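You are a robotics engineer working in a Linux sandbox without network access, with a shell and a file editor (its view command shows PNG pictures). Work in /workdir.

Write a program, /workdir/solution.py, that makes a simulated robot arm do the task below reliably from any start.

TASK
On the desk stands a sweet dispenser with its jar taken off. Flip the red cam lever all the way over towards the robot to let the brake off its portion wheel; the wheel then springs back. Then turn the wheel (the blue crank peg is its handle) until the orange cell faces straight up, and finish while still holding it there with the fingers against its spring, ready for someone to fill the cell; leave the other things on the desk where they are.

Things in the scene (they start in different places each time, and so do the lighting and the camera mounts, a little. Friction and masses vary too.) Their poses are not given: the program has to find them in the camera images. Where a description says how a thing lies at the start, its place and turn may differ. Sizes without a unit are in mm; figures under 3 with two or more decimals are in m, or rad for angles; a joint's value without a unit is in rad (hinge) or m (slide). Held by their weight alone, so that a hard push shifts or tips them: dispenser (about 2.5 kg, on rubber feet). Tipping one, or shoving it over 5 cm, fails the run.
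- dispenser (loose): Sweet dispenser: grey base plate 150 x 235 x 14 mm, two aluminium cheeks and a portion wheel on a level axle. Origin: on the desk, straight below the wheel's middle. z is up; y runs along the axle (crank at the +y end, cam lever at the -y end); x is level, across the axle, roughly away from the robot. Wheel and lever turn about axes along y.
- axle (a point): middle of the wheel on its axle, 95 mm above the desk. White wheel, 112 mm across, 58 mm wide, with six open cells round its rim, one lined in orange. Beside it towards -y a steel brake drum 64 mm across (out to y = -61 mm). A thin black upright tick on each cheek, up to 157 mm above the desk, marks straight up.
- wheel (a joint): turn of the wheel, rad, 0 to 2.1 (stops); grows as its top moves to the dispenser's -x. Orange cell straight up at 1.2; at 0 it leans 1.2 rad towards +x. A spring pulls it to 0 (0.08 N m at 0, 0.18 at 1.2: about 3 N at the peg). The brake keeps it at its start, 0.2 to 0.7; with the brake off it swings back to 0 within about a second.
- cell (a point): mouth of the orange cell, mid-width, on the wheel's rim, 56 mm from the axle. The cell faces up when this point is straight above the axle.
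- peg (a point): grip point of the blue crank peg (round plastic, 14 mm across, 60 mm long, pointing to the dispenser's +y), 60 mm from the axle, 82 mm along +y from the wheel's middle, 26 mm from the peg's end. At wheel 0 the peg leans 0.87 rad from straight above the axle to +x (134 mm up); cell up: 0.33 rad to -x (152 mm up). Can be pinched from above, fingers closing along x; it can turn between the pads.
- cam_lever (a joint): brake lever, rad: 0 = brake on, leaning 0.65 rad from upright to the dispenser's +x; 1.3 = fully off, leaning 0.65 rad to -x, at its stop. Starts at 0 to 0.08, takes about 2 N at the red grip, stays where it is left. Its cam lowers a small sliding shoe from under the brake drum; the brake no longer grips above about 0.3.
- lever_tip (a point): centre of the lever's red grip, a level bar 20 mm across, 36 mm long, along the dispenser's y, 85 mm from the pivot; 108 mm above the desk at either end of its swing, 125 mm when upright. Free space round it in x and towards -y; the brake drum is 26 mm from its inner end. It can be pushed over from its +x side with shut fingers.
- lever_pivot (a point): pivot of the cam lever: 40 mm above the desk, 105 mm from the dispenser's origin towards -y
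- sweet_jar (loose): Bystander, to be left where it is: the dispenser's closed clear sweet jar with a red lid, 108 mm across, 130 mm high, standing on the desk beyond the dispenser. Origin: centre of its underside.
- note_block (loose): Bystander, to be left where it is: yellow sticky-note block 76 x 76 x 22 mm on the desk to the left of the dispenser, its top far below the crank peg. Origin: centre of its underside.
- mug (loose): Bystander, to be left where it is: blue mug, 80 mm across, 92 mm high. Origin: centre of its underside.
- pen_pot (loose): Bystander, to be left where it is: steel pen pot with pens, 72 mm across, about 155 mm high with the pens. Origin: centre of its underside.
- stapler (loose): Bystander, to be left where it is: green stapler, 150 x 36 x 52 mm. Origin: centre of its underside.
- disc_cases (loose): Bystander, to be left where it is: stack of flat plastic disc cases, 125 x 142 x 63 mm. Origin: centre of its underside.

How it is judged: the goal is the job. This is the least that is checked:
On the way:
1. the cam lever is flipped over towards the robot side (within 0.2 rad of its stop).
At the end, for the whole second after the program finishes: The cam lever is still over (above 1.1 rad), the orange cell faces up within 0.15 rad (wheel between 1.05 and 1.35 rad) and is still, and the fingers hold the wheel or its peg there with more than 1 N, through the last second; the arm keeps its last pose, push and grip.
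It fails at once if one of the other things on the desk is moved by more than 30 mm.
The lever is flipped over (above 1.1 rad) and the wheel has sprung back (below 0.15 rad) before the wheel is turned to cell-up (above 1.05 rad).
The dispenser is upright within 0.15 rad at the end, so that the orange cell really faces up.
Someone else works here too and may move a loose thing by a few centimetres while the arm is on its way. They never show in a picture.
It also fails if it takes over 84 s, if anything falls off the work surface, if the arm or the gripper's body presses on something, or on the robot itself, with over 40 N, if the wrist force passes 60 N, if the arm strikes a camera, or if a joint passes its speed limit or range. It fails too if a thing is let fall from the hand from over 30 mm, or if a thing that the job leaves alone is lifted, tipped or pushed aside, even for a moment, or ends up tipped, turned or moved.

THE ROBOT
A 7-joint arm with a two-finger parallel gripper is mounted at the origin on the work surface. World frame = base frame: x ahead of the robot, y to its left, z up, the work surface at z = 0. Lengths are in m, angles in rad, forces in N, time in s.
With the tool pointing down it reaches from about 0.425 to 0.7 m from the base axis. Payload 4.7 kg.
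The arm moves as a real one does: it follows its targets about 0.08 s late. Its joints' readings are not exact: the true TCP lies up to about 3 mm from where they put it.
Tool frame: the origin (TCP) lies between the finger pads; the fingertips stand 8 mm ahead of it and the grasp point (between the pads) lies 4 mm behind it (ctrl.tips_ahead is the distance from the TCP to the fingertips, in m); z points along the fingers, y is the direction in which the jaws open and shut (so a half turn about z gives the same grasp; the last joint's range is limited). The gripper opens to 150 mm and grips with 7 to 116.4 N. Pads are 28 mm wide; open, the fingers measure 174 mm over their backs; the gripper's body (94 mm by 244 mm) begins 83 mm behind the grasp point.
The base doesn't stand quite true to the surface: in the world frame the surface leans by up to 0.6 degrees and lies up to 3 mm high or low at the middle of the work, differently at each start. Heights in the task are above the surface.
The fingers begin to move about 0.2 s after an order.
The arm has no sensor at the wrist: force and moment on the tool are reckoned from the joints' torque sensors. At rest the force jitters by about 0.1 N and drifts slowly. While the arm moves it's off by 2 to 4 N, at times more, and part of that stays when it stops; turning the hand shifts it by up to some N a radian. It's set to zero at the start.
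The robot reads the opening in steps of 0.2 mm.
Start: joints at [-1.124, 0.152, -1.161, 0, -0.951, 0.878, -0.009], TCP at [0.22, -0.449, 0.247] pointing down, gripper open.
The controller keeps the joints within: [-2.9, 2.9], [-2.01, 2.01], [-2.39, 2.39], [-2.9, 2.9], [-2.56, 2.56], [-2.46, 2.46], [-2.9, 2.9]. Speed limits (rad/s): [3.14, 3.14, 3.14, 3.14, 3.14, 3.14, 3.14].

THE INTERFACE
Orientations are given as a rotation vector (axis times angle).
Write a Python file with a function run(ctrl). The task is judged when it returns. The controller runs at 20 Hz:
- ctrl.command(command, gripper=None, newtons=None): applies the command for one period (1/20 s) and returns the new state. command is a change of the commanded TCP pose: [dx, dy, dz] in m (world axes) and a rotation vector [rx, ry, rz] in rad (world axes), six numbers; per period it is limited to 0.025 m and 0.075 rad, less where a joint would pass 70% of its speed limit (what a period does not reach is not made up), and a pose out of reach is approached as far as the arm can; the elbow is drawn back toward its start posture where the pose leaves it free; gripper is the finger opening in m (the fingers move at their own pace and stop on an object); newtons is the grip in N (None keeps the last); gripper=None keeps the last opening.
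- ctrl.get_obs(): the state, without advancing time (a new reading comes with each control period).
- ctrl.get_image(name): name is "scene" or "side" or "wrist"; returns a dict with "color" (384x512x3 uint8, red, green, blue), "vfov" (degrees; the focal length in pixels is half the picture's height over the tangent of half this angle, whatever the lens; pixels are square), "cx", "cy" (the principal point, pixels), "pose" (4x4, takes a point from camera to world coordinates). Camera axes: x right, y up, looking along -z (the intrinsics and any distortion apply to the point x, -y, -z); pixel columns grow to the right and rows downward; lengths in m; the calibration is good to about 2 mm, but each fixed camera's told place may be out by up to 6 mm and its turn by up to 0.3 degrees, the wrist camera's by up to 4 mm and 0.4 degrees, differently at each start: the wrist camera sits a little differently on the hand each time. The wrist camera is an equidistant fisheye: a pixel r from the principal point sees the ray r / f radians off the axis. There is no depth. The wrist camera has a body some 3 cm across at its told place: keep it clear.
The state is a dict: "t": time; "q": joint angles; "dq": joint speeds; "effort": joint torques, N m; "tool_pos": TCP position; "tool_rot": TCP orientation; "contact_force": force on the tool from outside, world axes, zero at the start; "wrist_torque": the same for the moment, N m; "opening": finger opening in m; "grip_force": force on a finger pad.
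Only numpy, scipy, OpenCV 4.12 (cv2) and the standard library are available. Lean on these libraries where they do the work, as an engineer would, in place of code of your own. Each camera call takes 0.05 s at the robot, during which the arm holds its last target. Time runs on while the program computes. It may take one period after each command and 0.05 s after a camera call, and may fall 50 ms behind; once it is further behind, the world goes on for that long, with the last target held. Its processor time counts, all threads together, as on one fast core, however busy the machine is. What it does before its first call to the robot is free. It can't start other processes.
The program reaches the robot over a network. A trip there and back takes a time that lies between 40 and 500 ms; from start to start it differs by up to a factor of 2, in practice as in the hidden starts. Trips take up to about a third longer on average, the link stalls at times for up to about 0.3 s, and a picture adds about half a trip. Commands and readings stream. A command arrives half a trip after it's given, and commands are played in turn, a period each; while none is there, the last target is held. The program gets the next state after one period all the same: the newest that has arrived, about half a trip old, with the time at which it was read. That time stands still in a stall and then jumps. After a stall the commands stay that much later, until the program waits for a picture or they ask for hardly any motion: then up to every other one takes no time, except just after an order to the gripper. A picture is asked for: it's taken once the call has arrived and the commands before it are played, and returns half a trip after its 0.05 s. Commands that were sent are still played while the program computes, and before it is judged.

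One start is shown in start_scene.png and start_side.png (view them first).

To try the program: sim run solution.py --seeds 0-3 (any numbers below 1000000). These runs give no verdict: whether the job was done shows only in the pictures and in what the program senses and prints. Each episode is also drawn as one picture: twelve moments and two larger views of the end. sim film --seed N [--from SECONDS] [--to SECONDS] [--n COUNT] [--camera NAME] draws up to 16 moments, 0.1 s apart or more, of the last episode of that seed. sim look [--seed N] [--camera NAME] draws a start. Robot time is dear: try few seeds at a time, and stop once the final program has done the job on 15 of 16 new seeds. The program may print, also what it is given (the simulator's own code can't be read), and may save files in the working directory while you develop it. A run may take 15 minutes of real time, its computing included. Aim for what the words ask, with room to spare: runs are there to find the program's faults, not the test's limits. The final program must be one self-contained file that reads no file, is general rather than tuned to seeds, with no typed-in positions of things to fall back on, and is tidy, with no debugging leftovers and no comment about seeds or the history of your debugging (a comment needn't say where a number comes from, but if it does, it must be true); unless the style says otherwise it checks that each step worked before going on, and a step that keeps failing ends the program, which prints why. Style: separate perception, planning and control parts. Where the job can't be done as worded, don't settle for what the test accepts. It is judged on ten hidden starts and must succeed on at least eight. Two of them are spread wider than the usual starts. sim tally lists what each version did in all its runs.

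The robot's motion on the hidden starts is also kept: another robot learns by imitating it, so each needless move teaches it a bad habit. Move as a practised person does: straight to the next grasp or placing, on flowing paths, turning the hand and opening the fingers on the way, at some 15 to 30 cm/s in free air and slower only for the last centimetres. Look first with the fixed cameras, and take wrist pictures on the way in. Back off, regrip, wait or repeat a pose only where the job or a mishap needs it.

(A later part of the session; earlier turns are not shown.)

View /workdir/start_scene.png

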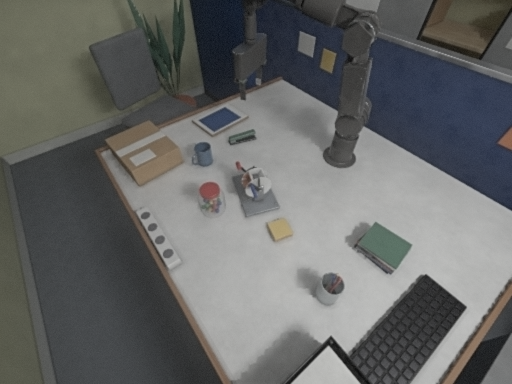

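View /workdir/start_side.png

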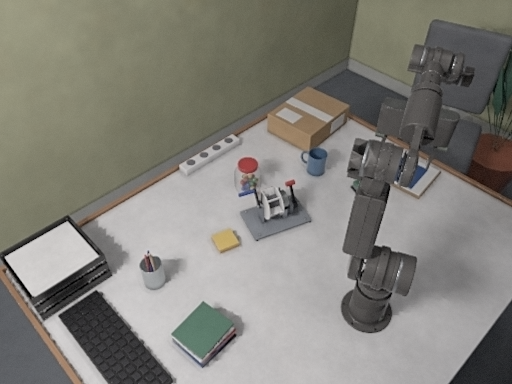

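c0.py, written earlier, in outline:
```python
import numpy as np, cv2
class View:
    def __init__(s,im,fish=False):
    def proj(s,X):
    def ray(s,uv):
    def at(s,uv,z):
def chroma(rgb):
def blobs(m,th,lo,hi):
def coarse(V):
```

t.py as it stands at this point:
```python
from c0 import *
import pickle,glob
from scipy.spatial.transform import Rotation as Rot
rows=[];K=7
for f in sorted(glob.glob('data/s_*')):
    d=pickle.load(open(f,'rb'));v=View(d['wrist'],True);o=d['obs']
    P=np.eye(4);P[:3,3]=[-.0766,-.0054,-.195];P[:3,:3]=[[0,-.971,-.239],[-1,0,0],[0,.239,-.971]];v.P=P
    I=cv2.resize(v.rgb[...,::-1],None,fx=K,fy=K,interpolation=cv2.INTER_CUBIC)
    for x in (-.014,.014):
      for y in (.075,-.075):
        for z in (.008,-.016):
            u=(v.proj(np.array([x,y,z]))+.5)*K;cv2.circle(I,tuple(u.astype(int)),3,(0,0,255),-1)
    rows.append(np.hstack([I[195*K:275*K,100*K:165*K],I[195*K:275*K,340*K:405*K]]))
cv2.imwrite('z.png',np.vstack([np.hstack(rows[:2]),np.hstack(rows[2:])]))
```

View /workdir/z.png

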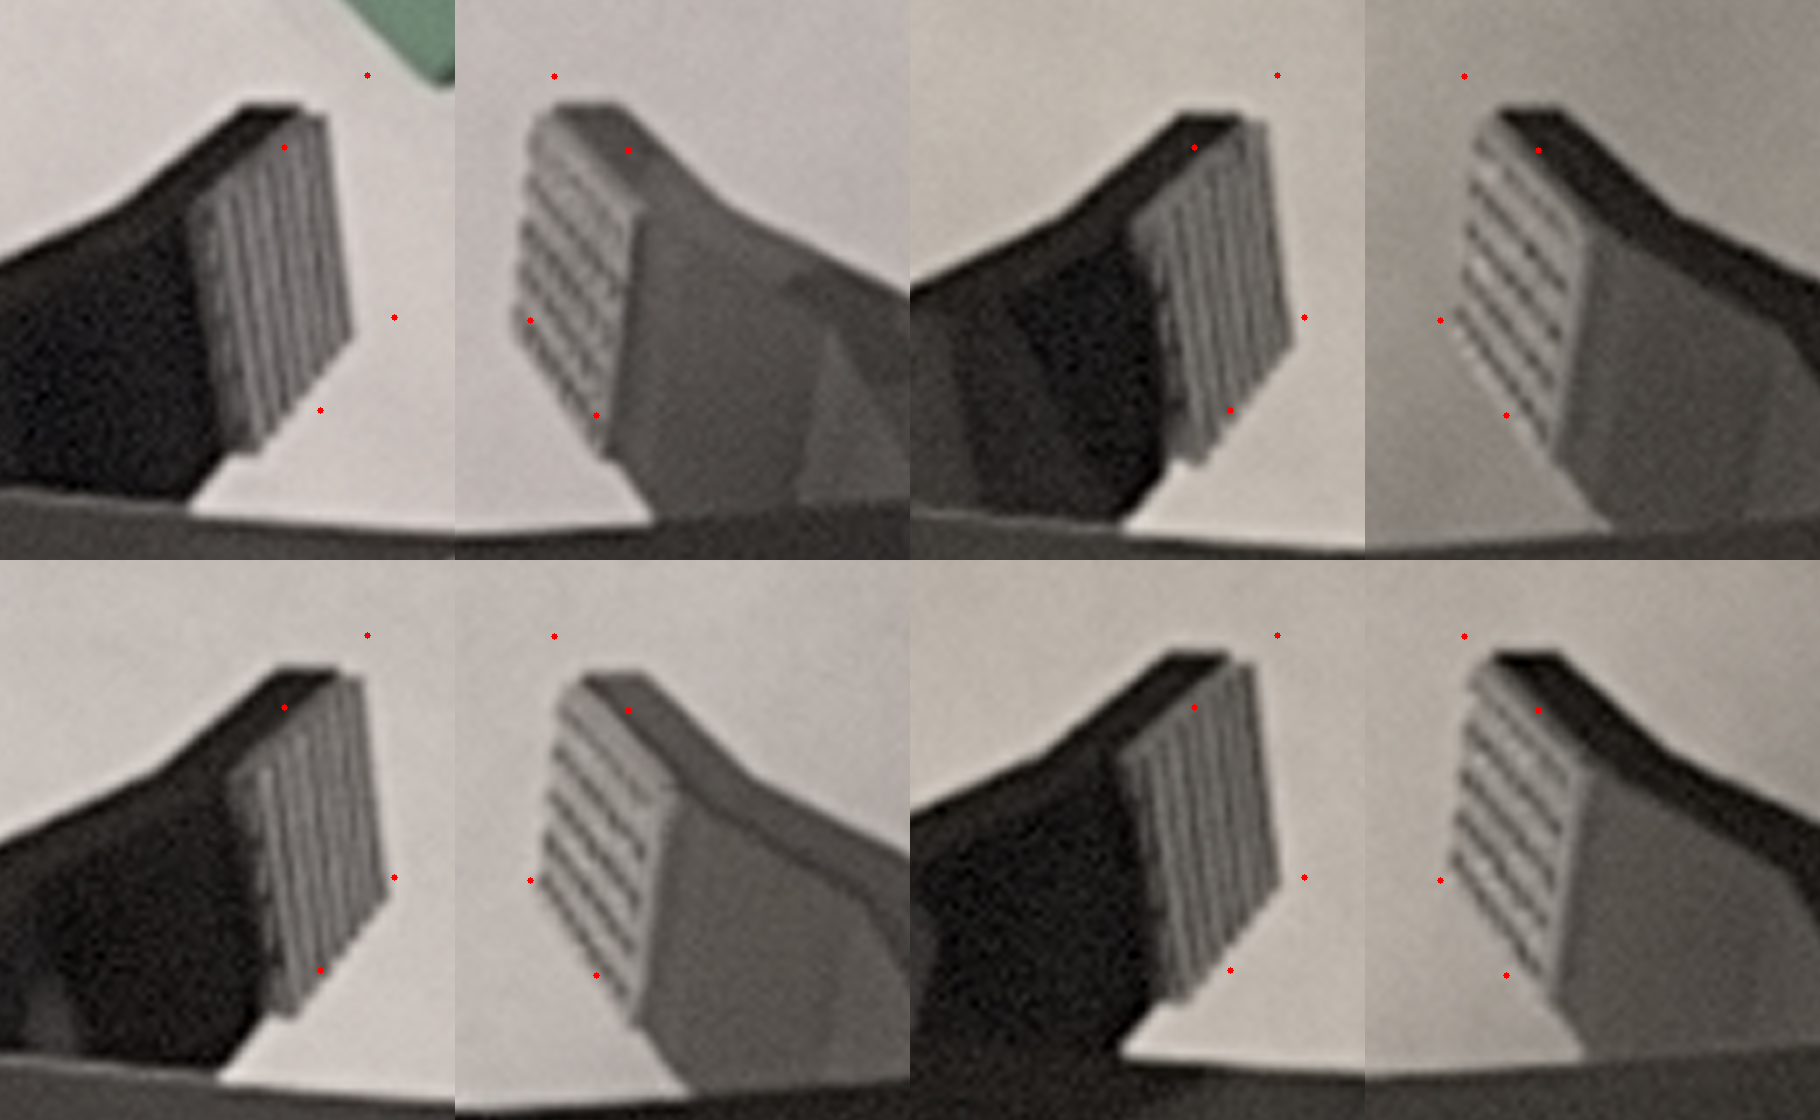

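```bash
cd /workdir; cat > t.py <<'E'
from c0 import *
import pickle,glob
rows=[]
for f in sorted(glob.glob('data/v_*')):
    d=pickle.load(open(f,'rb'));I=[p[0]['color'] for p in d['pics']]
    a=np.hstack([I[1][90:280,235:375],I[4][5:195,215:355]]).astype(np.float32)
    r,g,b=cv2.split(cv2.GaussianBlur(a,(0,0),1));t=r+g+b+30
    rows+=[np.hstack([np.clip(128+(b-r)/t*2500,0,255),np.clip((r-g)*2,0,255),np.clip(128+(g-b)*2,0,255)])]
cv2.imwrite('z.png',cv2.resize(np.vstack(rows).astype(np.uint8),None,fx=2.2,fy=2.2,interpolation=cv2.INTER_CUBIC))
E
python3 t.py
```

View /workdir/z.png

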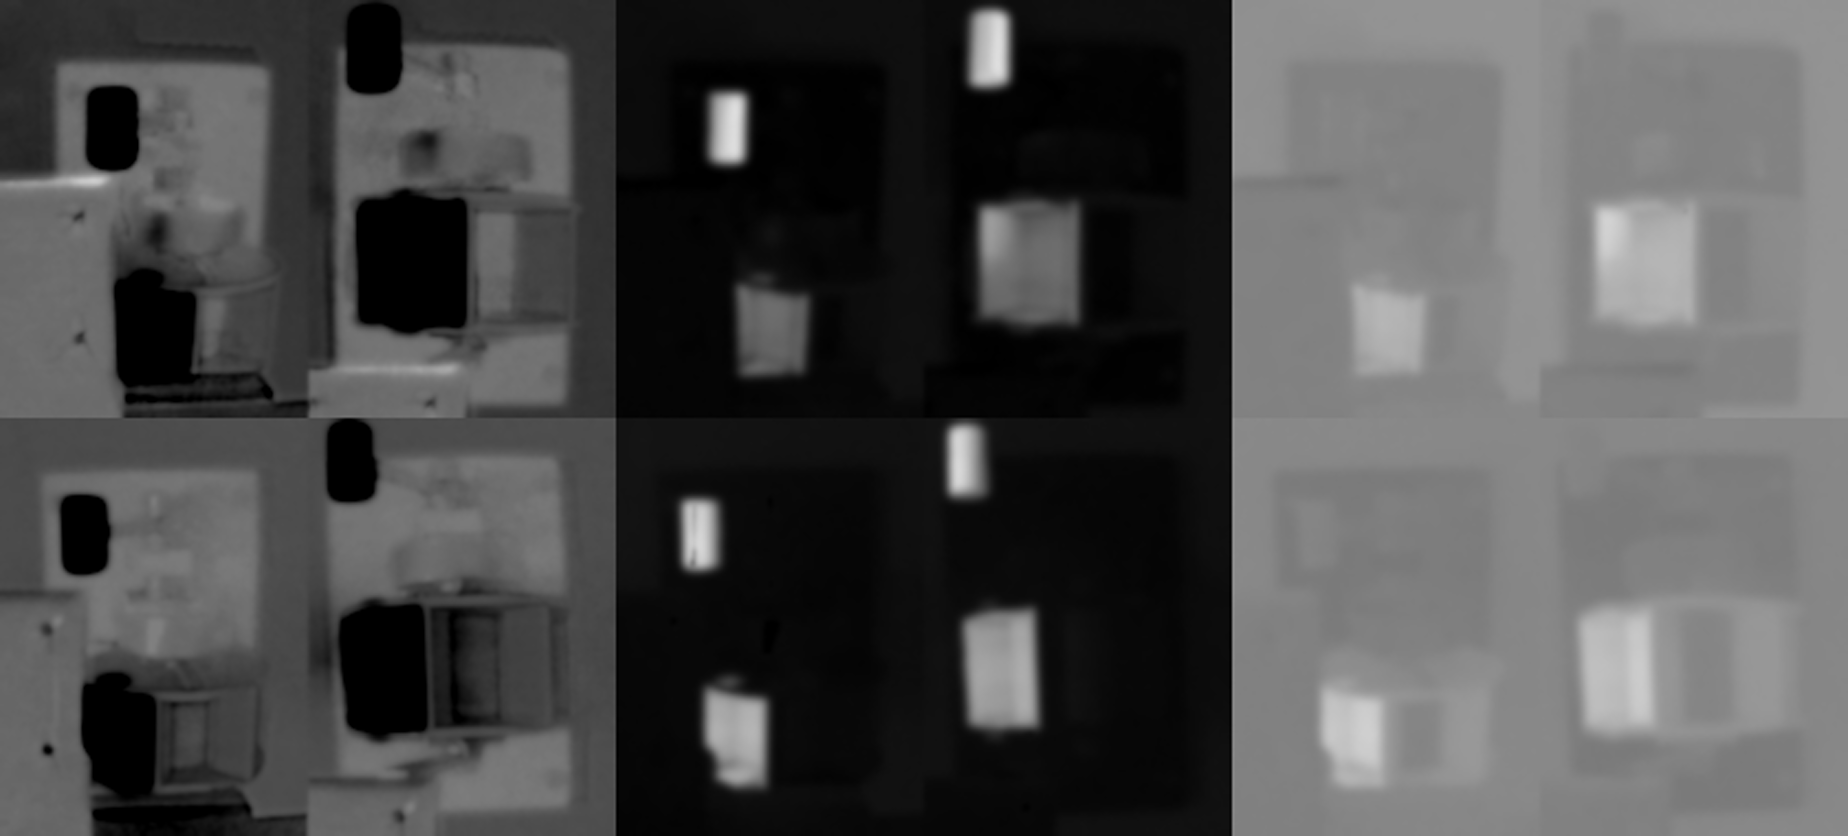

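```bash
cd /workdir; cat > part1.py <<'E'
"""Sweet dispenser: flip the brake lever, then hold the wheel with its orange cell up.

Perception  finds the dispenser with the fixed cameras and fits its outline to wrist pictures.
Planning    turns a dispenser pose into hand paths and times them.
Control     streams the paths, watches the force and works the gripper.
The task sequence at the end joins the three and checks each step.
"""
from dataclasses import dataclass, replace

import cv2
import numpy as np
from scipy.ndimage import map_coordinates, uniform_filter1d
from scipy.spatial.transform import Rotation, Slerp

cv2.setNumThreads(1)


class StepFailed(Exception):
    """A step cannot be done; the message says why."""


# ======================================================================================
# The dispenser's shape, in its own frame (m, rad)
# ======================================================================================

PLATE_HALF_X, PLATE_Y, PLATE_TOP = 0.075, (-0.140, 0.095), 0.014
AXLE_Z, WHEEL_RADIUS, WHEEL_HALF_WIDTH, RIM_Y = 0.095, 0.056, 0.029, 0.0275
CELL_HALF_ANGLE, CELL_HALF_WIDTH, CELL_RADIUS = 0.49, 0.026, 0.055
CELL_UP = 1.2
PEG_ARM, PEG_Y, PEG_LEAN, PEG_DIAMETER = 0.060, 0.082, 0.87, 0.014
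LEVER_Y, PIVOT_Z, LEVER_ARM, LEVER_LEAN, LEVER_STOP = -0.105, 0.040, 0.085, 0.65, 1.3
GRIP_RADIUS, GRIP_HALF_LENGTH = 0.010, 0.018


def xyz(x, y, z):
    return np.stack(np.broadcast_arrays(x, y, z), axis=-1).astype(float)


def about_axle(lean, radius, y):
    """Point at `radius` from the axle, leaning `lean` from upright towards +x."""
    return xyz(radius * np.sin(lean), y, AXLE_Z + radius * np.cos(lean))


def peg_point(wheel, y=PEG_Y):
    return about_axle(PEG_LEAN - wheel, PEG_ARM, y)


def cell_point(wheel):
    return about_axle(CELL_UP - wheel, CELL_RADIUS * np.cos(CELL_HALF_ANGLE), 0.0)


def grip_point(lever):
    lean = LEVER_LEAN - lever
    return xyz(LEVER_ARM * np.sin(lean), LEVER_Y, PIVOT_Z + LEVER_ARM * np.cos(lean))


@dataclass(frozen=True)
class Dispenser:
    """Where the dispenser stands and how its two joints are turned."""
    x: float
    y: float
    z: float
    yaw: float
    lever: float
    wheel: float

    @property
    def rotation(self):
        return Rotation.from_rotvec([0.0, 0.0, self.yaw])

    def to_world(self, points):
        return points @ self.rotation.as_matrix().T + [self.x, self.y, self.z]

    def to_local(self, points):
        return (points - np.array([self.x, self.y, self.z])) @ self.rotation.as_matrix()


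# ======================================================================================
# Perception
# ======================================================================================

class View:
    """One calibrated picture and the colour channels that the parts stand out in."""

    def __init__(self, image, fisheye=False, shift=(0.0, 0.0, 0.0)):
        pose = np.array(image["pose"], dtype=float)
        self.axes = pose[:3, :3] * [1, -1, -1]
        self.place = pose[:3, 3] + self.axes @ np.asarray(shift)
        self.height, self.width = image["color"].shape[:2]
        self.focal = self.height / 2 / np.tan(np.radians(image["vfov"]) / 2)
        self.centre = np.array([image["cx"], image["cy"]])
        self.fisheye = fisheye
        r, g, b = cv2.split(cv2.GaussianBlur(image["color"].astype(np.float32), (0, 0), 0.8))
        total = r + g + b + 30
        self.channel = {
            "light": np.log(total),
            "warm": (r - g) / 255,
            "tint": np.clip((b - r) / total, -0.12, 0.12),
            "red": (r - g - np.abs(g - b)) / total,
            "orange": np.minimum(r - g, 2 * (g - b)) / total,
            "blue": (b - np.maximum(r, g)) / total,
        }

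    def project(self, points):
        p = (points - self.place) @ self.axes
        if self.fisheye:
            off_axis = np.hypot(p[..., 0], p[..., 1]) + 1e-9
            scale = np.arctan2(off_axis, p[..., 2]) / off_axis
        else:
            scale = 1 / p[..., 2]
        return self.centre + self.focal * p[..., :2] * scale[..., None]

    def point_at_height(self, pixel, z):
        """Where a pixel of a fixed (pinhole) camera meets the level plane at height z."""
        ray = self.axes @ np.append((pixel - self.centre) / self.focal, 1.0)
        return self.place + ray * (z - self.place[2]) / ray[2]


def look_up(plane, pixels):
    """Values of an image plane at the nearest pixels, zero outside it."""
    padded = np.pad(plane, 1)
    columns = np.clip(pixels[..., 0] + 1.5, 0, padded.shape[1] - 1).astype(np.intp)
    rows = np.clip(pixels[..., 1] + 1.5, 0, padded.shape[0] - 1).astype(np.intp)
    return padded[rows, columns]


def small_patches(plane, size, full):
    """0..1 map of the patches narrower than `size` pixels that stand out by `full`."""
    patches = cv2.morphologyEx(plane, cv2.MORPH_TOPHAT, np.ones((size, size), np.uint8))
    return np.clip(patches / full, 0, 1)


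# ---- first look, with the fixed cameras

def find_dispenser(views):
    """Rough pose: the one that puts grip, peg and cell on their colours in every view."""
    slack = np.ones((3, 3), np.uint8)
    maps = []
    for view in views:
        patches = (small_patches(view.channel["red"], 11, 0.14),
                   small_patches(view.channel["blue"], 11, 0.10),
                   small_patches(view.channel["orange"], 21, 0.12))
        maps.append([cv2.GaussianBlur(cv2.dilate(p, slack), (0, 0), 1.5) for p in patches])

    lever = 0.04
    grip = grip_point(lever)
    seen = []
    for view, (red, _, _) in zip(views, maps):
        count, _, _, centres = cv2.connectedComponentsWithStats((red > 0.45).astype(np.uint8))
        seen.append([view.point_at_height(c, grip[2]) for c in centres[1:count]])
    pairs = [(a + b) / 2 for a in seen[0] for b in seen[1] if np.linalg.norm(a - b) < 0.035]
    places = [p for p in pairs + seen[0] + seen[1] if 0.25 < np.hypot(p[0], p[1]) < 0.95]

    yaws, wheels = np.arange(-1.4, 1.41, 0.02), np.linspace(0.2, 0.7, 6)
    parts = np.concatenate([peg_point(wheels[:, None], PEG_Y + np.array([-0.026, -0.004, 0.018])),
                            cell_point(wheels[:, None])], axis=1) - grip
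    turns = Rotation.from_rotvec(xyz(0, 0, yaws)).as_matrix()
    parts = np.einsum("aij,wpj->awpi", turns, parts)
    best_score, best = 0.0, None
    for place in places:
        score = 0.0
        for view, (red, blue, orange) in zip(views, maps):
            pixels = view.project(place + parts)
            score = score + (look_up(red, view.project(place))
                             + look_up(blue, pixels[:, :, :3]).mean(axis=2)
                             + 0.5 * look_up(orange, pixels[:, :, 3]))
        a, w = np.unravel_index(np.argmax(score), score.shape)
        if score[a, w] > best_score:
            origin = place - turns[a] @ grip
            best_score = score[a, w]
            best = Dispenser(origin[0], origin[1], 0.0, yaws[a], lever, wheels[w])
    return best if best_score > 1.8 else None


# ---- fitting outlines to a picture

@dataclass
class Outline:
    """Sample points along the edges of one part.

    `channel` falls by at least `contrast` per pixel from each point towards its `outside`
    partner; for a `ridge` it falls to both sides. `along` is a neighbour on the same edge.
    """
    name: str
    channel: str
    contrast: float
    points: np.ndarray
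    along: np.ndarray
    outside: np.ndarray
    ridge: bool = False


def straight_edge(start, end, count, outward):
    start, end = np.asarray(start, float), np.asarray(end, float)
    points = np.linspace(start, end, count)
    step = (end - start) / np.linalg.norm(end - start)
    return points, points + 1e-3 * step, points + 1e-3 * np.asarray(outward, float)


def joined(edges):
    return [np.concatenate(column) for column in zip(*edges)]


def edge_normals(view, outline):
    """Pixels of an outline and the unit normals that point out of the part."""
    pixels = view.project(outline.points)
    tangents = view.project(outline.along) - pixels
    normals = tangents[:, ::-1] * [1, -1] / np.linalg.norm(tangents, axis=1, keepdims=True)
    side = np.sum(normals * (view.project(outline.outside) - pixels), axis=1, keepdims=True)
    return pixels, np.where(side < 0, -normals, normals)


def find_edges(view, outline, reach):
    """Search across an outline: returns edge pixels, normals and where an edge was found."""
    pixels, normals = edge_normals(view, outline)
    offsets = np.arange(-reach - 2, reach + 2.1, 0.5)
    line = pixels[:, None] + offsets[:, None] * normals[:, None]
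    profile = map_coordinates(view.channel[outline.channel], [line[..., 1], line[..., 0]],
                              order=1, mode="nearest")
    if outline.ridge:
        response = profile[:, 4:-4] - (profile[:, :-8] + profile[:, 8:]) / 2
    else:
        response = (profile[:, 2:-6] - profile[:, 6:-2]) / 2
    rows, peak = np.arange(len(pixels)), np.argmax(response, axis=1)
    inner = np.clip(peak, 1, response.shape[1] - 2)
    before, top, after = (response[rows, inner + k] for k in (-1, 0, 1))
    found = (peak == inner) & (top > outline.contrast)
    fraction = (before - after) / np.minimum(2 * (before - 2 * top + after), -1e-9)
    offset = offsets[4:-4][inner] + 0.5 * np.clip(fraction, -1, 1)
    return pixels + offset[:, None] * normals, normals, found


def fit_outlines(view, model, visible, start, prior, sigma, reaches):
    """Move the parameters of `model` until its outlines lie on the picture's edges.

    Returns the parameters and, for each outline, (points that fit, points in sight).
    """
    def pixels_at(values):
        return view.project(np.concatenate([outline.points for outline in model(values)]))

    values = np.array(start, dtype=float)
    pixels = pixels_at(values)
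    motion = np.stack([(pixels_at(values + step) - pixels) / 1e-4
                       for step in 1e-4 * np.eye(len(values))], axis=-1)
    in_sight = visible(values)
    stiffness = np.diag(1 / np.asarray(sigma) ** 2)
    for reach in reaches:
        outlines = model(values)
        edges, normals, found = joined([find_edges(view, o, reach) for o in outlines])
        found &= np.concatenate(in_sight)
        pixels = view.project(np.concatenate([outline.points for outline in outlines]))
        gaps = np.sum((edges - pixels) * normals, axis=1)
        slopes = np.einsum("ni,nik->nk", normals, motion)
        step = np.zeros_like(values)
        for _ in range(5):
            weights = found / (1 + ((gaps - slopes @ step) / (0.25 * reach)) ** 2)
            step = np.linalg.solve((slopes.T * weights) @ slopes + stiffness,
                                   (slopes.T * weights) @ gaps + stiffness @ (prior - values))
        values = values + step
    fits = found & (np.abs(gaps - slopes @ step) < 1.2)
    fits = np.split(fits, np.cumsum([len(mask) for mask in in_sight])[:-1])
    return values, {o.name: (int(f.sum()), int(s.sum())) for o, f, s in zip(outlines, fits, in_sight)}


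# ---- the wrist camera's true place on the hand

def calibrate_wrist(image, state):
    """Shift of the wrist camera (camera axes) that puts the open fingers where it sees them."""
    view = View(image, fisheye=True)
    hand = Rotation.from_rotvec(state["tool_rot"]).as_matrix()
    edges = []
    for side in (-1, 1):
        pad, back = side * state["opening"] / 2, side * (state["opening"] / 2 + 0.0092)
        edges += [
            straight_edge([-0.008, pad, 0.006], [0.010, pad, 0.006], 12, [0, -side, 0]),
            straight_edge([-0.012, pad + side * 0.004, 0.008], [-0.012, back - side * 0.001, 0.008], 5, [-1, 0, 0]),
            straight_edge([-0.012, back, 0.005], [-0.012, back, -0.012], 8, [-1, 0, 0]),
            straight_edge([0.014, pad, 0.002], [0.014, pad, -0.012], 8, [1, 0, 0])]
    points, along, outside = (p @ hand.T + state["tool_pos"] for p in joined(edges))
    view.channel["dark"] = -view.channel["light"]

    def model(shift):
        move = view.axes @ shift
        return [Outline("fingers", "dark", 0.03, points - move, along - move, outside - move)]

    shift, support = fit_outlines(view, model, lambda _: [np.ones(len(points), bool)],
                                  np.zeros(3), np.zeros(3), [0.003] * 3, (8, 5, 3, 2))
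    fitting, total = support["fingers"]
    return shift if fitting > 0.4 * total else np.zeros(3)


# ---- close look, with the wrist camera

def clear_of_hand(view):
    """Mask of the wrist picture without the gripper's body, fingers and bracket."""
    mask = np.zeros((view.height, view.width), np.float32)
    mask[3:250, 3:-3] = 1
    mask[155:, 175:302] = 0
    mask[200:, 150:330] = 0
    return mask


def dispenser_outlines(dispenser, camera):
    """The plate, the wheel's rims, the lever's grip and the orange cell as seen from `camera`."""
    eye = dispenser.to_local(camera)
    across, (near, far) = PLATE_HALF_X, PLATE_Y

    def plate_z(side_in_sight):
        return 0.003 if side_in_sight else PLATE_TOP

    plate = [straight_edge([s * across, near + 0.01, plate_z(s * eye[0] > across)],
                           [s * across, far - 0.01, plate_z(s * eye[0] > across)], 28, [s, 0, 0])
             for s in (-1, 1)]
    plate += [straight_edge([0.01 - across, y, plate_z(s * eye[1] > s * y)],
                            [across - 0.01, y, plate_z(s * eye[1] > s * y)], 18, [0, s, 0])
              for s, y in ((-1, near), (1, far))]

    leans = np.arctan2(eye[0], eye[2] - AXLE_Z) + np.linspace(-1.1, 1.1, 20)
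    rims = [(about_axle(leans, WHEEL_RADIUS, y), about_axle(leans + 0.02, WHEEL_RADIUS, y),
             about_axle(leans, WHEEL_RADIUS, 1.1 * y)) for y in (-RIM_Y, RIM_Y)]

    centre, axis = grip_point(dispenser.lever), np.array([0.0, 1.0, 0.0])
    facing = (eye - centre) * [1, 0, 1]
    facing /= np.linalg.norm(facing)
    flank = np.cross(axis, facing)
    grip = []
    for s in (-1, 1):
        side = centre + s * GRIP_RADIUS * flank
        grip.append(straight_edge(side - 0.013 * axis, side + 0.013 * axis, 10, s * flank))
        end = centre + s * GRIP_HALF_LENGTH * axis
        end = end + 0.8 * GRIP_RADIUS * facing * (-1 if s * (eye[1] - end[1]) > 0 else 1)
        grip.append(straight_edge(end - 0.004 * flank, end + 0.004 * flank, 4, s * axis))

    middle = CELL_UP - dispenser.wheel
    ys = np.linspace(-0.7, 0.7, 10) * CELL_HALF_WIDTH
    cell = [(about_axle(lean, CELL_RADIUS, ys), about_axle(lean, CELL_RADIUS, ys + 1e-3),
             2 * about_axle(lean, CELL_RADIUS, ys) - about_axle(middle, CELL_RADIUS * np.cos(CELL_HALF_ANGLE), ys))
            for lean in (middle - CELL_HALF_ANGLE, middle + CELL_HALF_ANGLE)]

    def placed(edges):
        return dispenser.to_world(np.array(joined(edges)))

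    return [Outline("plate", "tint", 0.0015, *placed(plate)),
            Outline("rims", "light", 0.02, *placed(rims), ridge=True),
            Outline("grip", "warm", 0.02, *placed(grip)),
            Outline("cell", "warm", 0.012, *placed(cell))]


def outlines_in_sight(view, dispenser):
    """For each outline, the points hidden neither by the hand nor by the wheel or grip."""
    clear = clear_of_hand(view)
    uncovered = clear.copy()
    leans = np.linspace(0, 2 * np.pi, 24)[:, None]
    wheel = about_axle(leans, WHEEL_RADIUS + 0.005, np.array([-1, 1]) * (WHEEL_HALF_WIDTH + 0.008))
    grip = grip_point(dispenser.lever) + (GRIP_RADIUS + 0.006) * xyz(np.sin(leans), [-1.5, 1.5], np.cos(leans))
    for part in (wheel, grip):
        pixels = view.project(dispenser.to_world(part.reshape(-1, 3)))
        cv2.fillConvexPoly(uncovered, cv2.convexHull(pixels.round().astype(np.int32)), 0)
    return [look_up(uncovered if o.name == "plate" else clear, view.project(o.points)) > 0
            for o in dispenser_outlines(dispenser, view.place)]


def search_dispenser(view, guess, span, turn):
    """Best pose and joint angles on a grid within `span` and `turn` of the guess."""
    clear = clear_of_hand(view)
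    tint = cv2.GaussianBlur(np.maximum(view.channel["tint"], np.median(view.channel["tint"][:150]) - 0.01), (0, 0), 2.0)
    slope = [cv2.Sobel(tint, cv2.CV_32F, *order) / 8 * clear for order in ((1, 0), (0, 1))]
    red = cv2.GaussianBlur(small_patches(view.channel["red"], 35, 0.15), (0, 0), 5) * clear
    orange = cv2.GaussianBlur(np.clip(view.channel["orange"] / 0.12, 0, 1), (0, 0), 10) * clear
    levers, wheels = np.linspace(0, LEVER_STOP, 14), np.linspace(0, 1.8, 13)
    steps = np.arange(-span, span + 1e-6, 0.005)
    shifts = xyz(steps[:, None], steps, 0).reshape(-1, 1, 3)

    best_score, best = -np.inf, None
    for yaw in guess.yaw + np.arange(-turn, turn + 1e-6, 0.05):
        turned = replace(guess, yaw=yaw)
        plate = dispenser_outlines(turned, view.place)[0]
        normals = edge_normals(view, plate)[1][::2]
        pixels = view.project(plate.points[::2] + shifts)
        fall = -(look_up(slope[0], pixels) * normals[:, 0] + look_up(slope[1], pixels) * normals[:, 1])
        grip = look_up(red, view.project(turned.to_world(grip_point(levers)) + shifts))
        cell = look_up(orange, view.project(turned.to_world(cell_point(wheels)) + shifts))
        score = 4 * np.clip(fall / 0.004, 0, 1).mean(axis=1) + grip.max(axis=1) + 0.5 * cell.max(axis=1)
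        k = np.argmax(score)
        if score[k] > best_score:
            best_score = score[k]
            best = replace(turned, x=guess.x + shifts[k, 0, 0], y=guess.y + shifts[k, 0, 1],
                           lever=levers[grip[k].argmax()] if grip[k].max() > 0.3 else guess.lever,
                           wheel=wheels[cell[k].argmax()] if cell[k].max() > 0.3 else guess.wheel)
    return best


def measure_dispenser(view, guess, span=0.07, turn=0.35):
    """Fit the dispenser to a wrist picture.

    Returns it and the names of the parts that were made out, or (None, empty set).
    """
    rough = search_dispenser(view, guess, span, turn)
    values = np.array([rough.x, rough.y, guess.z, rough.yaw, rough.lever, rough.wheel])
    prior, sigma = values.copy(), [0.02, 0.02, 0.002, 0.2, 0.3, 0.3]
    for reaches in ((8, 5), (4, 3, 2)):
        values, support = fit_outlines(
            view, lambda v: dispenser_outlines(Dispenser(*v), view.place),
            lambda v: outlines_in_sight(view, Dispenser(*v)), values, prior, sigma, reaches)
    seen = {name for name, (fitting, total) in support.items() if fitting >= max(6, 0.35 * total)}
    if len(seen) < 2 or not seen & {"plate", "rims"}:
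        return None, set()
    return Dispenser(*values), seen
E
cat > viz.py <<'E'
import cv2,numpy as np
def overlay(S,img,view,d,K=3,outl=None,vis=None,box=None):
    I=cv2.resize(img['color'][...,::-1],None,fx=K,fy=K,interpolation=cv2.INTER_CUBIC)
    outl=outl or S.dispenser_outlines(d,view.place); vis=vis or S.outlines_in_sight(view,d); st={}
    for o,m in zip(outl,vis):
        px=view.project(o.points);e,n,f=S.find_edges(view,o,3);g=np.sum((e-px)*n,1)
        st[o.name]=np.where(m&f,g,np.nan)
        for p,q,ok,v in zip(px,e,f,m):
            if v:
                cv2.circle(I,tuple(((p+.5)*K).astype(int)),1,(0,255,0) if ok else (255,0,255),-1)
    return I[:270*K,140*K:400*K],st
E
cat > t.py <<'E'
import part1 as S,pickle,glob,time,numpy as np,cv2,viz,warnings
warnings.simplefilter('ignore')
np.set_printoptions(precision=2,suppress=True,linewidth=200)
fo=S.fit_outlines
def spy(*a):
    r=fo(*a);spy.last=r;spy.a=a;return r
S.fit_outlines=spy
for f in sorted(glob.glob('data/s_*')):
    d=pickle.load(open(f,'rb'));t=time.time();g=S.find_dispenser([S.View(d['scene']),S.View(d['side'])]);print(np.array(list(vars(g).values()))*1e3,time.time()-t)
rows=[]
for f in sorted(glob.glob('data/v_*')):
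    d=pickle.load(open(f,'rb'));g=S.find_dispenser([S.View(d['scene']),S.View(d['side'])])
    sh=S.calibrate_wrist(d['wrist'],d['obs']);print('shift',sh*1e3,spy.last[1]);r=[]
    o=spy.a[1](sh)[0];e,n,ok=S.find_edges(spy.a[0],o,3);gp=np.sum((e-spy.a[0].project(o.points))*n,1);print(np.array([x.mean() for x in np.split(gp,np.cumsum([12,5,8,8,12,5,8]))]))
    for im,s in d['pics']:
        t=time.time();v=S.View(im,True,sh);m,seen=S.measure_dispenser(v,g);print(np.array(list(vars(m).values()))*1e3,spy.last[1],round(time.time()-t,3))
        I,st=viz.overlay(S,im,v,m);r.append(I)
        print('    ',[np.array([np.nanmedian(x) for x in np.split(st[k],c)]) for k,c in (('plate',[28,56,74]),('rims',[20]),('grip',[10,14,24]),('cell',[10]))])
    rows.append(np.hstack([r[1],r[4]]))
cv2.imwrite('z.png',np.vstack(rows))
E
OMP_NUM_THREADS=1 python3 t.py
```

View /workdir/z.png

```text
[649.84 149.1    0.   160.    40.   200.  ] 0.03399848937988281
[ 539.77  -30.66    0.   -480.     40.    600.  ] 0.02545905113220215
[559.21  40.96   0.   -80.    40.   600.  ] 0.029346466064453125
[495.21  -5.15   0.   300.    40.   300.  ] 0.0286407470703125
shift [-1.41 -1.68  5.19] {'fingers': (52, 66)}
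[ 0.93 -0.28 -1.22 -0.49 -0.01 -1.02 -0.02 -0.32]
Traceback (most recent call last):
  File "/workdir/t.py", line 16, in <module>
    t=time.time();v=S.View(im,True,sh);m,seen=S.measure_dispenser(v,g);print(np.array(list(vars(m).values()))*1e3,spy.last[1],round(time.time()-t,3))
                                                                                           ~~~~^^^
TypeError: vars() argument must have __dict__ attribute
```

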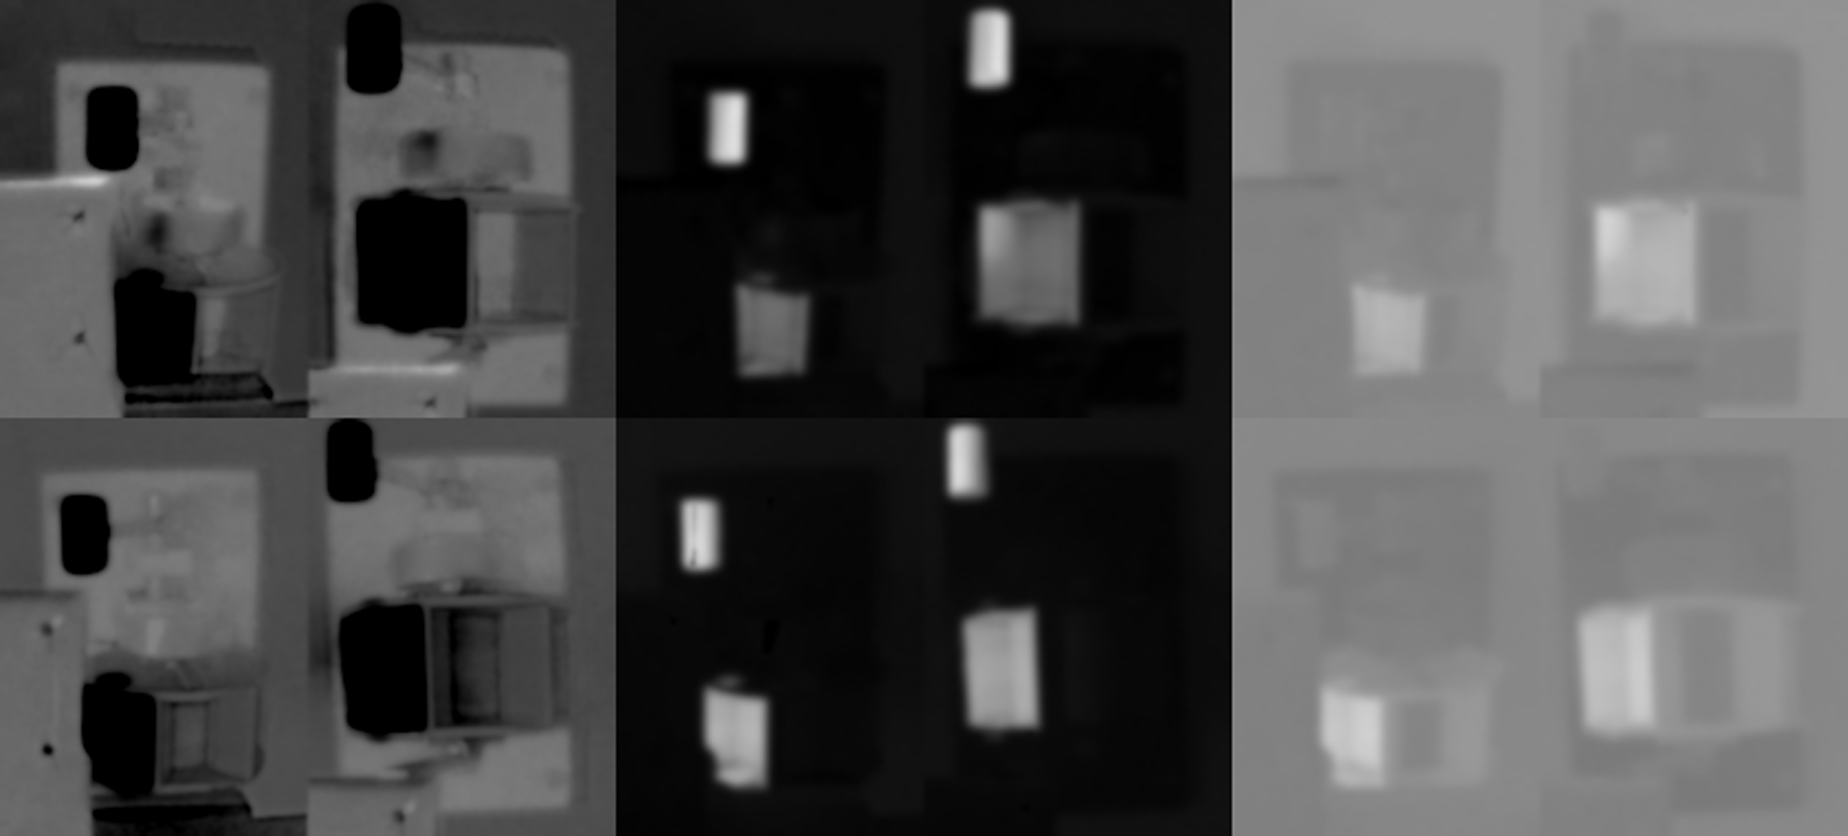

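```bash
cd /workdir; sed -i 's/m,seen=S.measure_dispenser(v,g);/m,seen=S.measure_dispenser(v,g);m=S.Dispenser(*spy.last[0]);/' t.py; OMP_NUM_THREADS=1 python3 t.py
```

View /workdir/z.png

```text
[649.84 149.1    0.   160.    40.   200.  ] 0.031077146530151367
[ 539.77  -30.66    0.   -480.     40.    600.  ] 0.0242002010345459
[559.21  40.96   0.   -80.    40.   600.  ] 0.02797102928161621
[495.21  -5.15   0.   300.    40.   300.  ] 0.02746272087097168
shift [-1.41 -1.68  5.19] {'fingers': (52, 66)}
[ 0.93 -0.28 -1.22 -0.49 -0.01 -1.02 -0.02 -0.32]
[ 562.44  -32.39    0.02 -429.42  290.35  600.  ] {'plate': (14, 25), 'rims': (0, 0), 'grip': (4, 4), 'cell': (0, 0)} 0.092
     [array([0.02,  nan, 0.02,  nan]), array([nan, nan]), array([-0.01,   nan,   nan,   nan]), array([nan, nan])]
[ 549.8   -26.49   -0.78 -435.84  116.26  600.  ] {'plate': (32, 38), 'rims': (8, 8), 'grip': (17, 20), 'cell': (0, 0)} 0.087
     [array([-0.03, -2.74,  0.01,   nan]), array([0.11,  nan]), array([-0.55, -0.27, -1.21,   nan]), array([nan, nan])]
[ 549.45  -25.99   -0.99 -443.77   95.29  593.  ] {'plate': (33, 40), 'rims': (20, 20), 'grip': (22, 28), 'cell': (12, 12)} 0.082
     [array([-0.06, -2.4 ,  0.1 ,   nan]), array([-0.1,  nan]), array([-0.15, -0.88, -1.2 , -0.23]), array([-0.05, -0.17])]
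[ 548.95  -25.42   -1.46 -443.32   85.45  579.95] {'plate': (35, 41), 'rims': (20, 20), 'grip': (16, 28), 'cell': (16, 16)} 0.085
     [array([ 0.  , -2.24, -0.23,   nan]), array([0.18,  nan]), array([-0.09, -0.46, -1.79, -1.12]), array([-0.02,  0.06])]
[ 548.57  -26.15   -3.16 -453.66   64.47  579.99] {'plate': (38, 54), 'rims': (36, 40), 'grip': (19, 28), 'cell': (20, 20)} 0.083
     [array([-1.  , -0.97,  0.23, -2.01]), array([-0.13, -0.07]), array([-0.08, -0.61, -1.63, -0.01]), array([0.08, 0.54])]
[ 549.27  -26.05   -2.57 -446.51   83.16  583.36] {'plate': (37, 43), 'rims': (28, 28), 'grip': (17, 28), 'cell': (20, 20)} 0.087
     [array([-0.15, -2.46, -0.15,   nan]), array([0.14, 0.31]), array([-0.09, -0.57, -1.6 , -0.68]), array([-0.05, -0.06])]
shift [ 2.95 -1.2   2.46] {'fingers': (65, 66)}
[ 0.73 -0.28  0.17 -0.73 -0.05 -0.96 -0.05 -0.03]
[656.75 152.18  -0.01 129.17  40.   200.  ] {'plate': (28, 33), 'rims': (0, 0), 'grip': (0, 0), 'cell': (0, 0)} 0.085
     [array([ 0.07,   nan, -0.03,   nan]), array([nan, nan]), array([nan, nan, nan, nan]), array([nan, nan])]
[655.39 152.36  -1.06 132.17  36.59 200.  ] {'plate': (31, 39), 'rims': (4, 7), 'grip': (16, 24), 'cell': (0, 0)} 0.086
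     [array([-0.12, -2.47, -0.05,   nan]), array([0.69,  nan]), array([-0.3 ,  0.03, -1.42,   nan]), array([nan, nan])]
[654.94 152.46  -3.6  121.44   7.48 338.61] {'plate': (34, 42), 'rims': (18, 20), 'grip': (18, 28), 'cell': (13, 13)} 0.086
     [array([-0.17, -1.99, -0.67,   nan]), array([0.29,  nan]), array([-0.07, -0.88, -2.1 , -1.09]), array([-0.01, -0.36])]
[653.85 152.18  -2.21 127.91  24.06 327.51] {'plate': (29, 43), 'rims': (18, 22), 'grip': (10, 28), 'cell': (18, 18)} 0.087
     [array([ 0.14, -2.49, -1.38,   nan]), array([ 0.17, -1.68]), array([-0.19, -1.47, -1.77, -1.61]), array([-0.03,  0.22])]
[653.42 151.63  -5.08 127.32  26.09 305.83] {'plate': (37, 53), 'rims': (35, 40), 'grip': (14, 28), 'cell': (18, 20)} 0.092
     [array([-0.99, -0.72, -0.83,   nan]), array([ 0.39, -0.11]), array([-2.12, -0.88, -0.02, -1.89]), array([0.05, 0.91])]
[655.04 151.96  -4.96 128.26  27.18 335.89] {'plate': (32, 45), 'rims': (34, 40), 'grip': (14, 28), 'cell': (20, 20)} 0.092
     [array([-0.1 , -2.61, -0.96,   nan]), array([ 0.28, -0.38]), array([-0.45, -0.86, -1.68, -2.55]), array([0.01, 0.09])]
```

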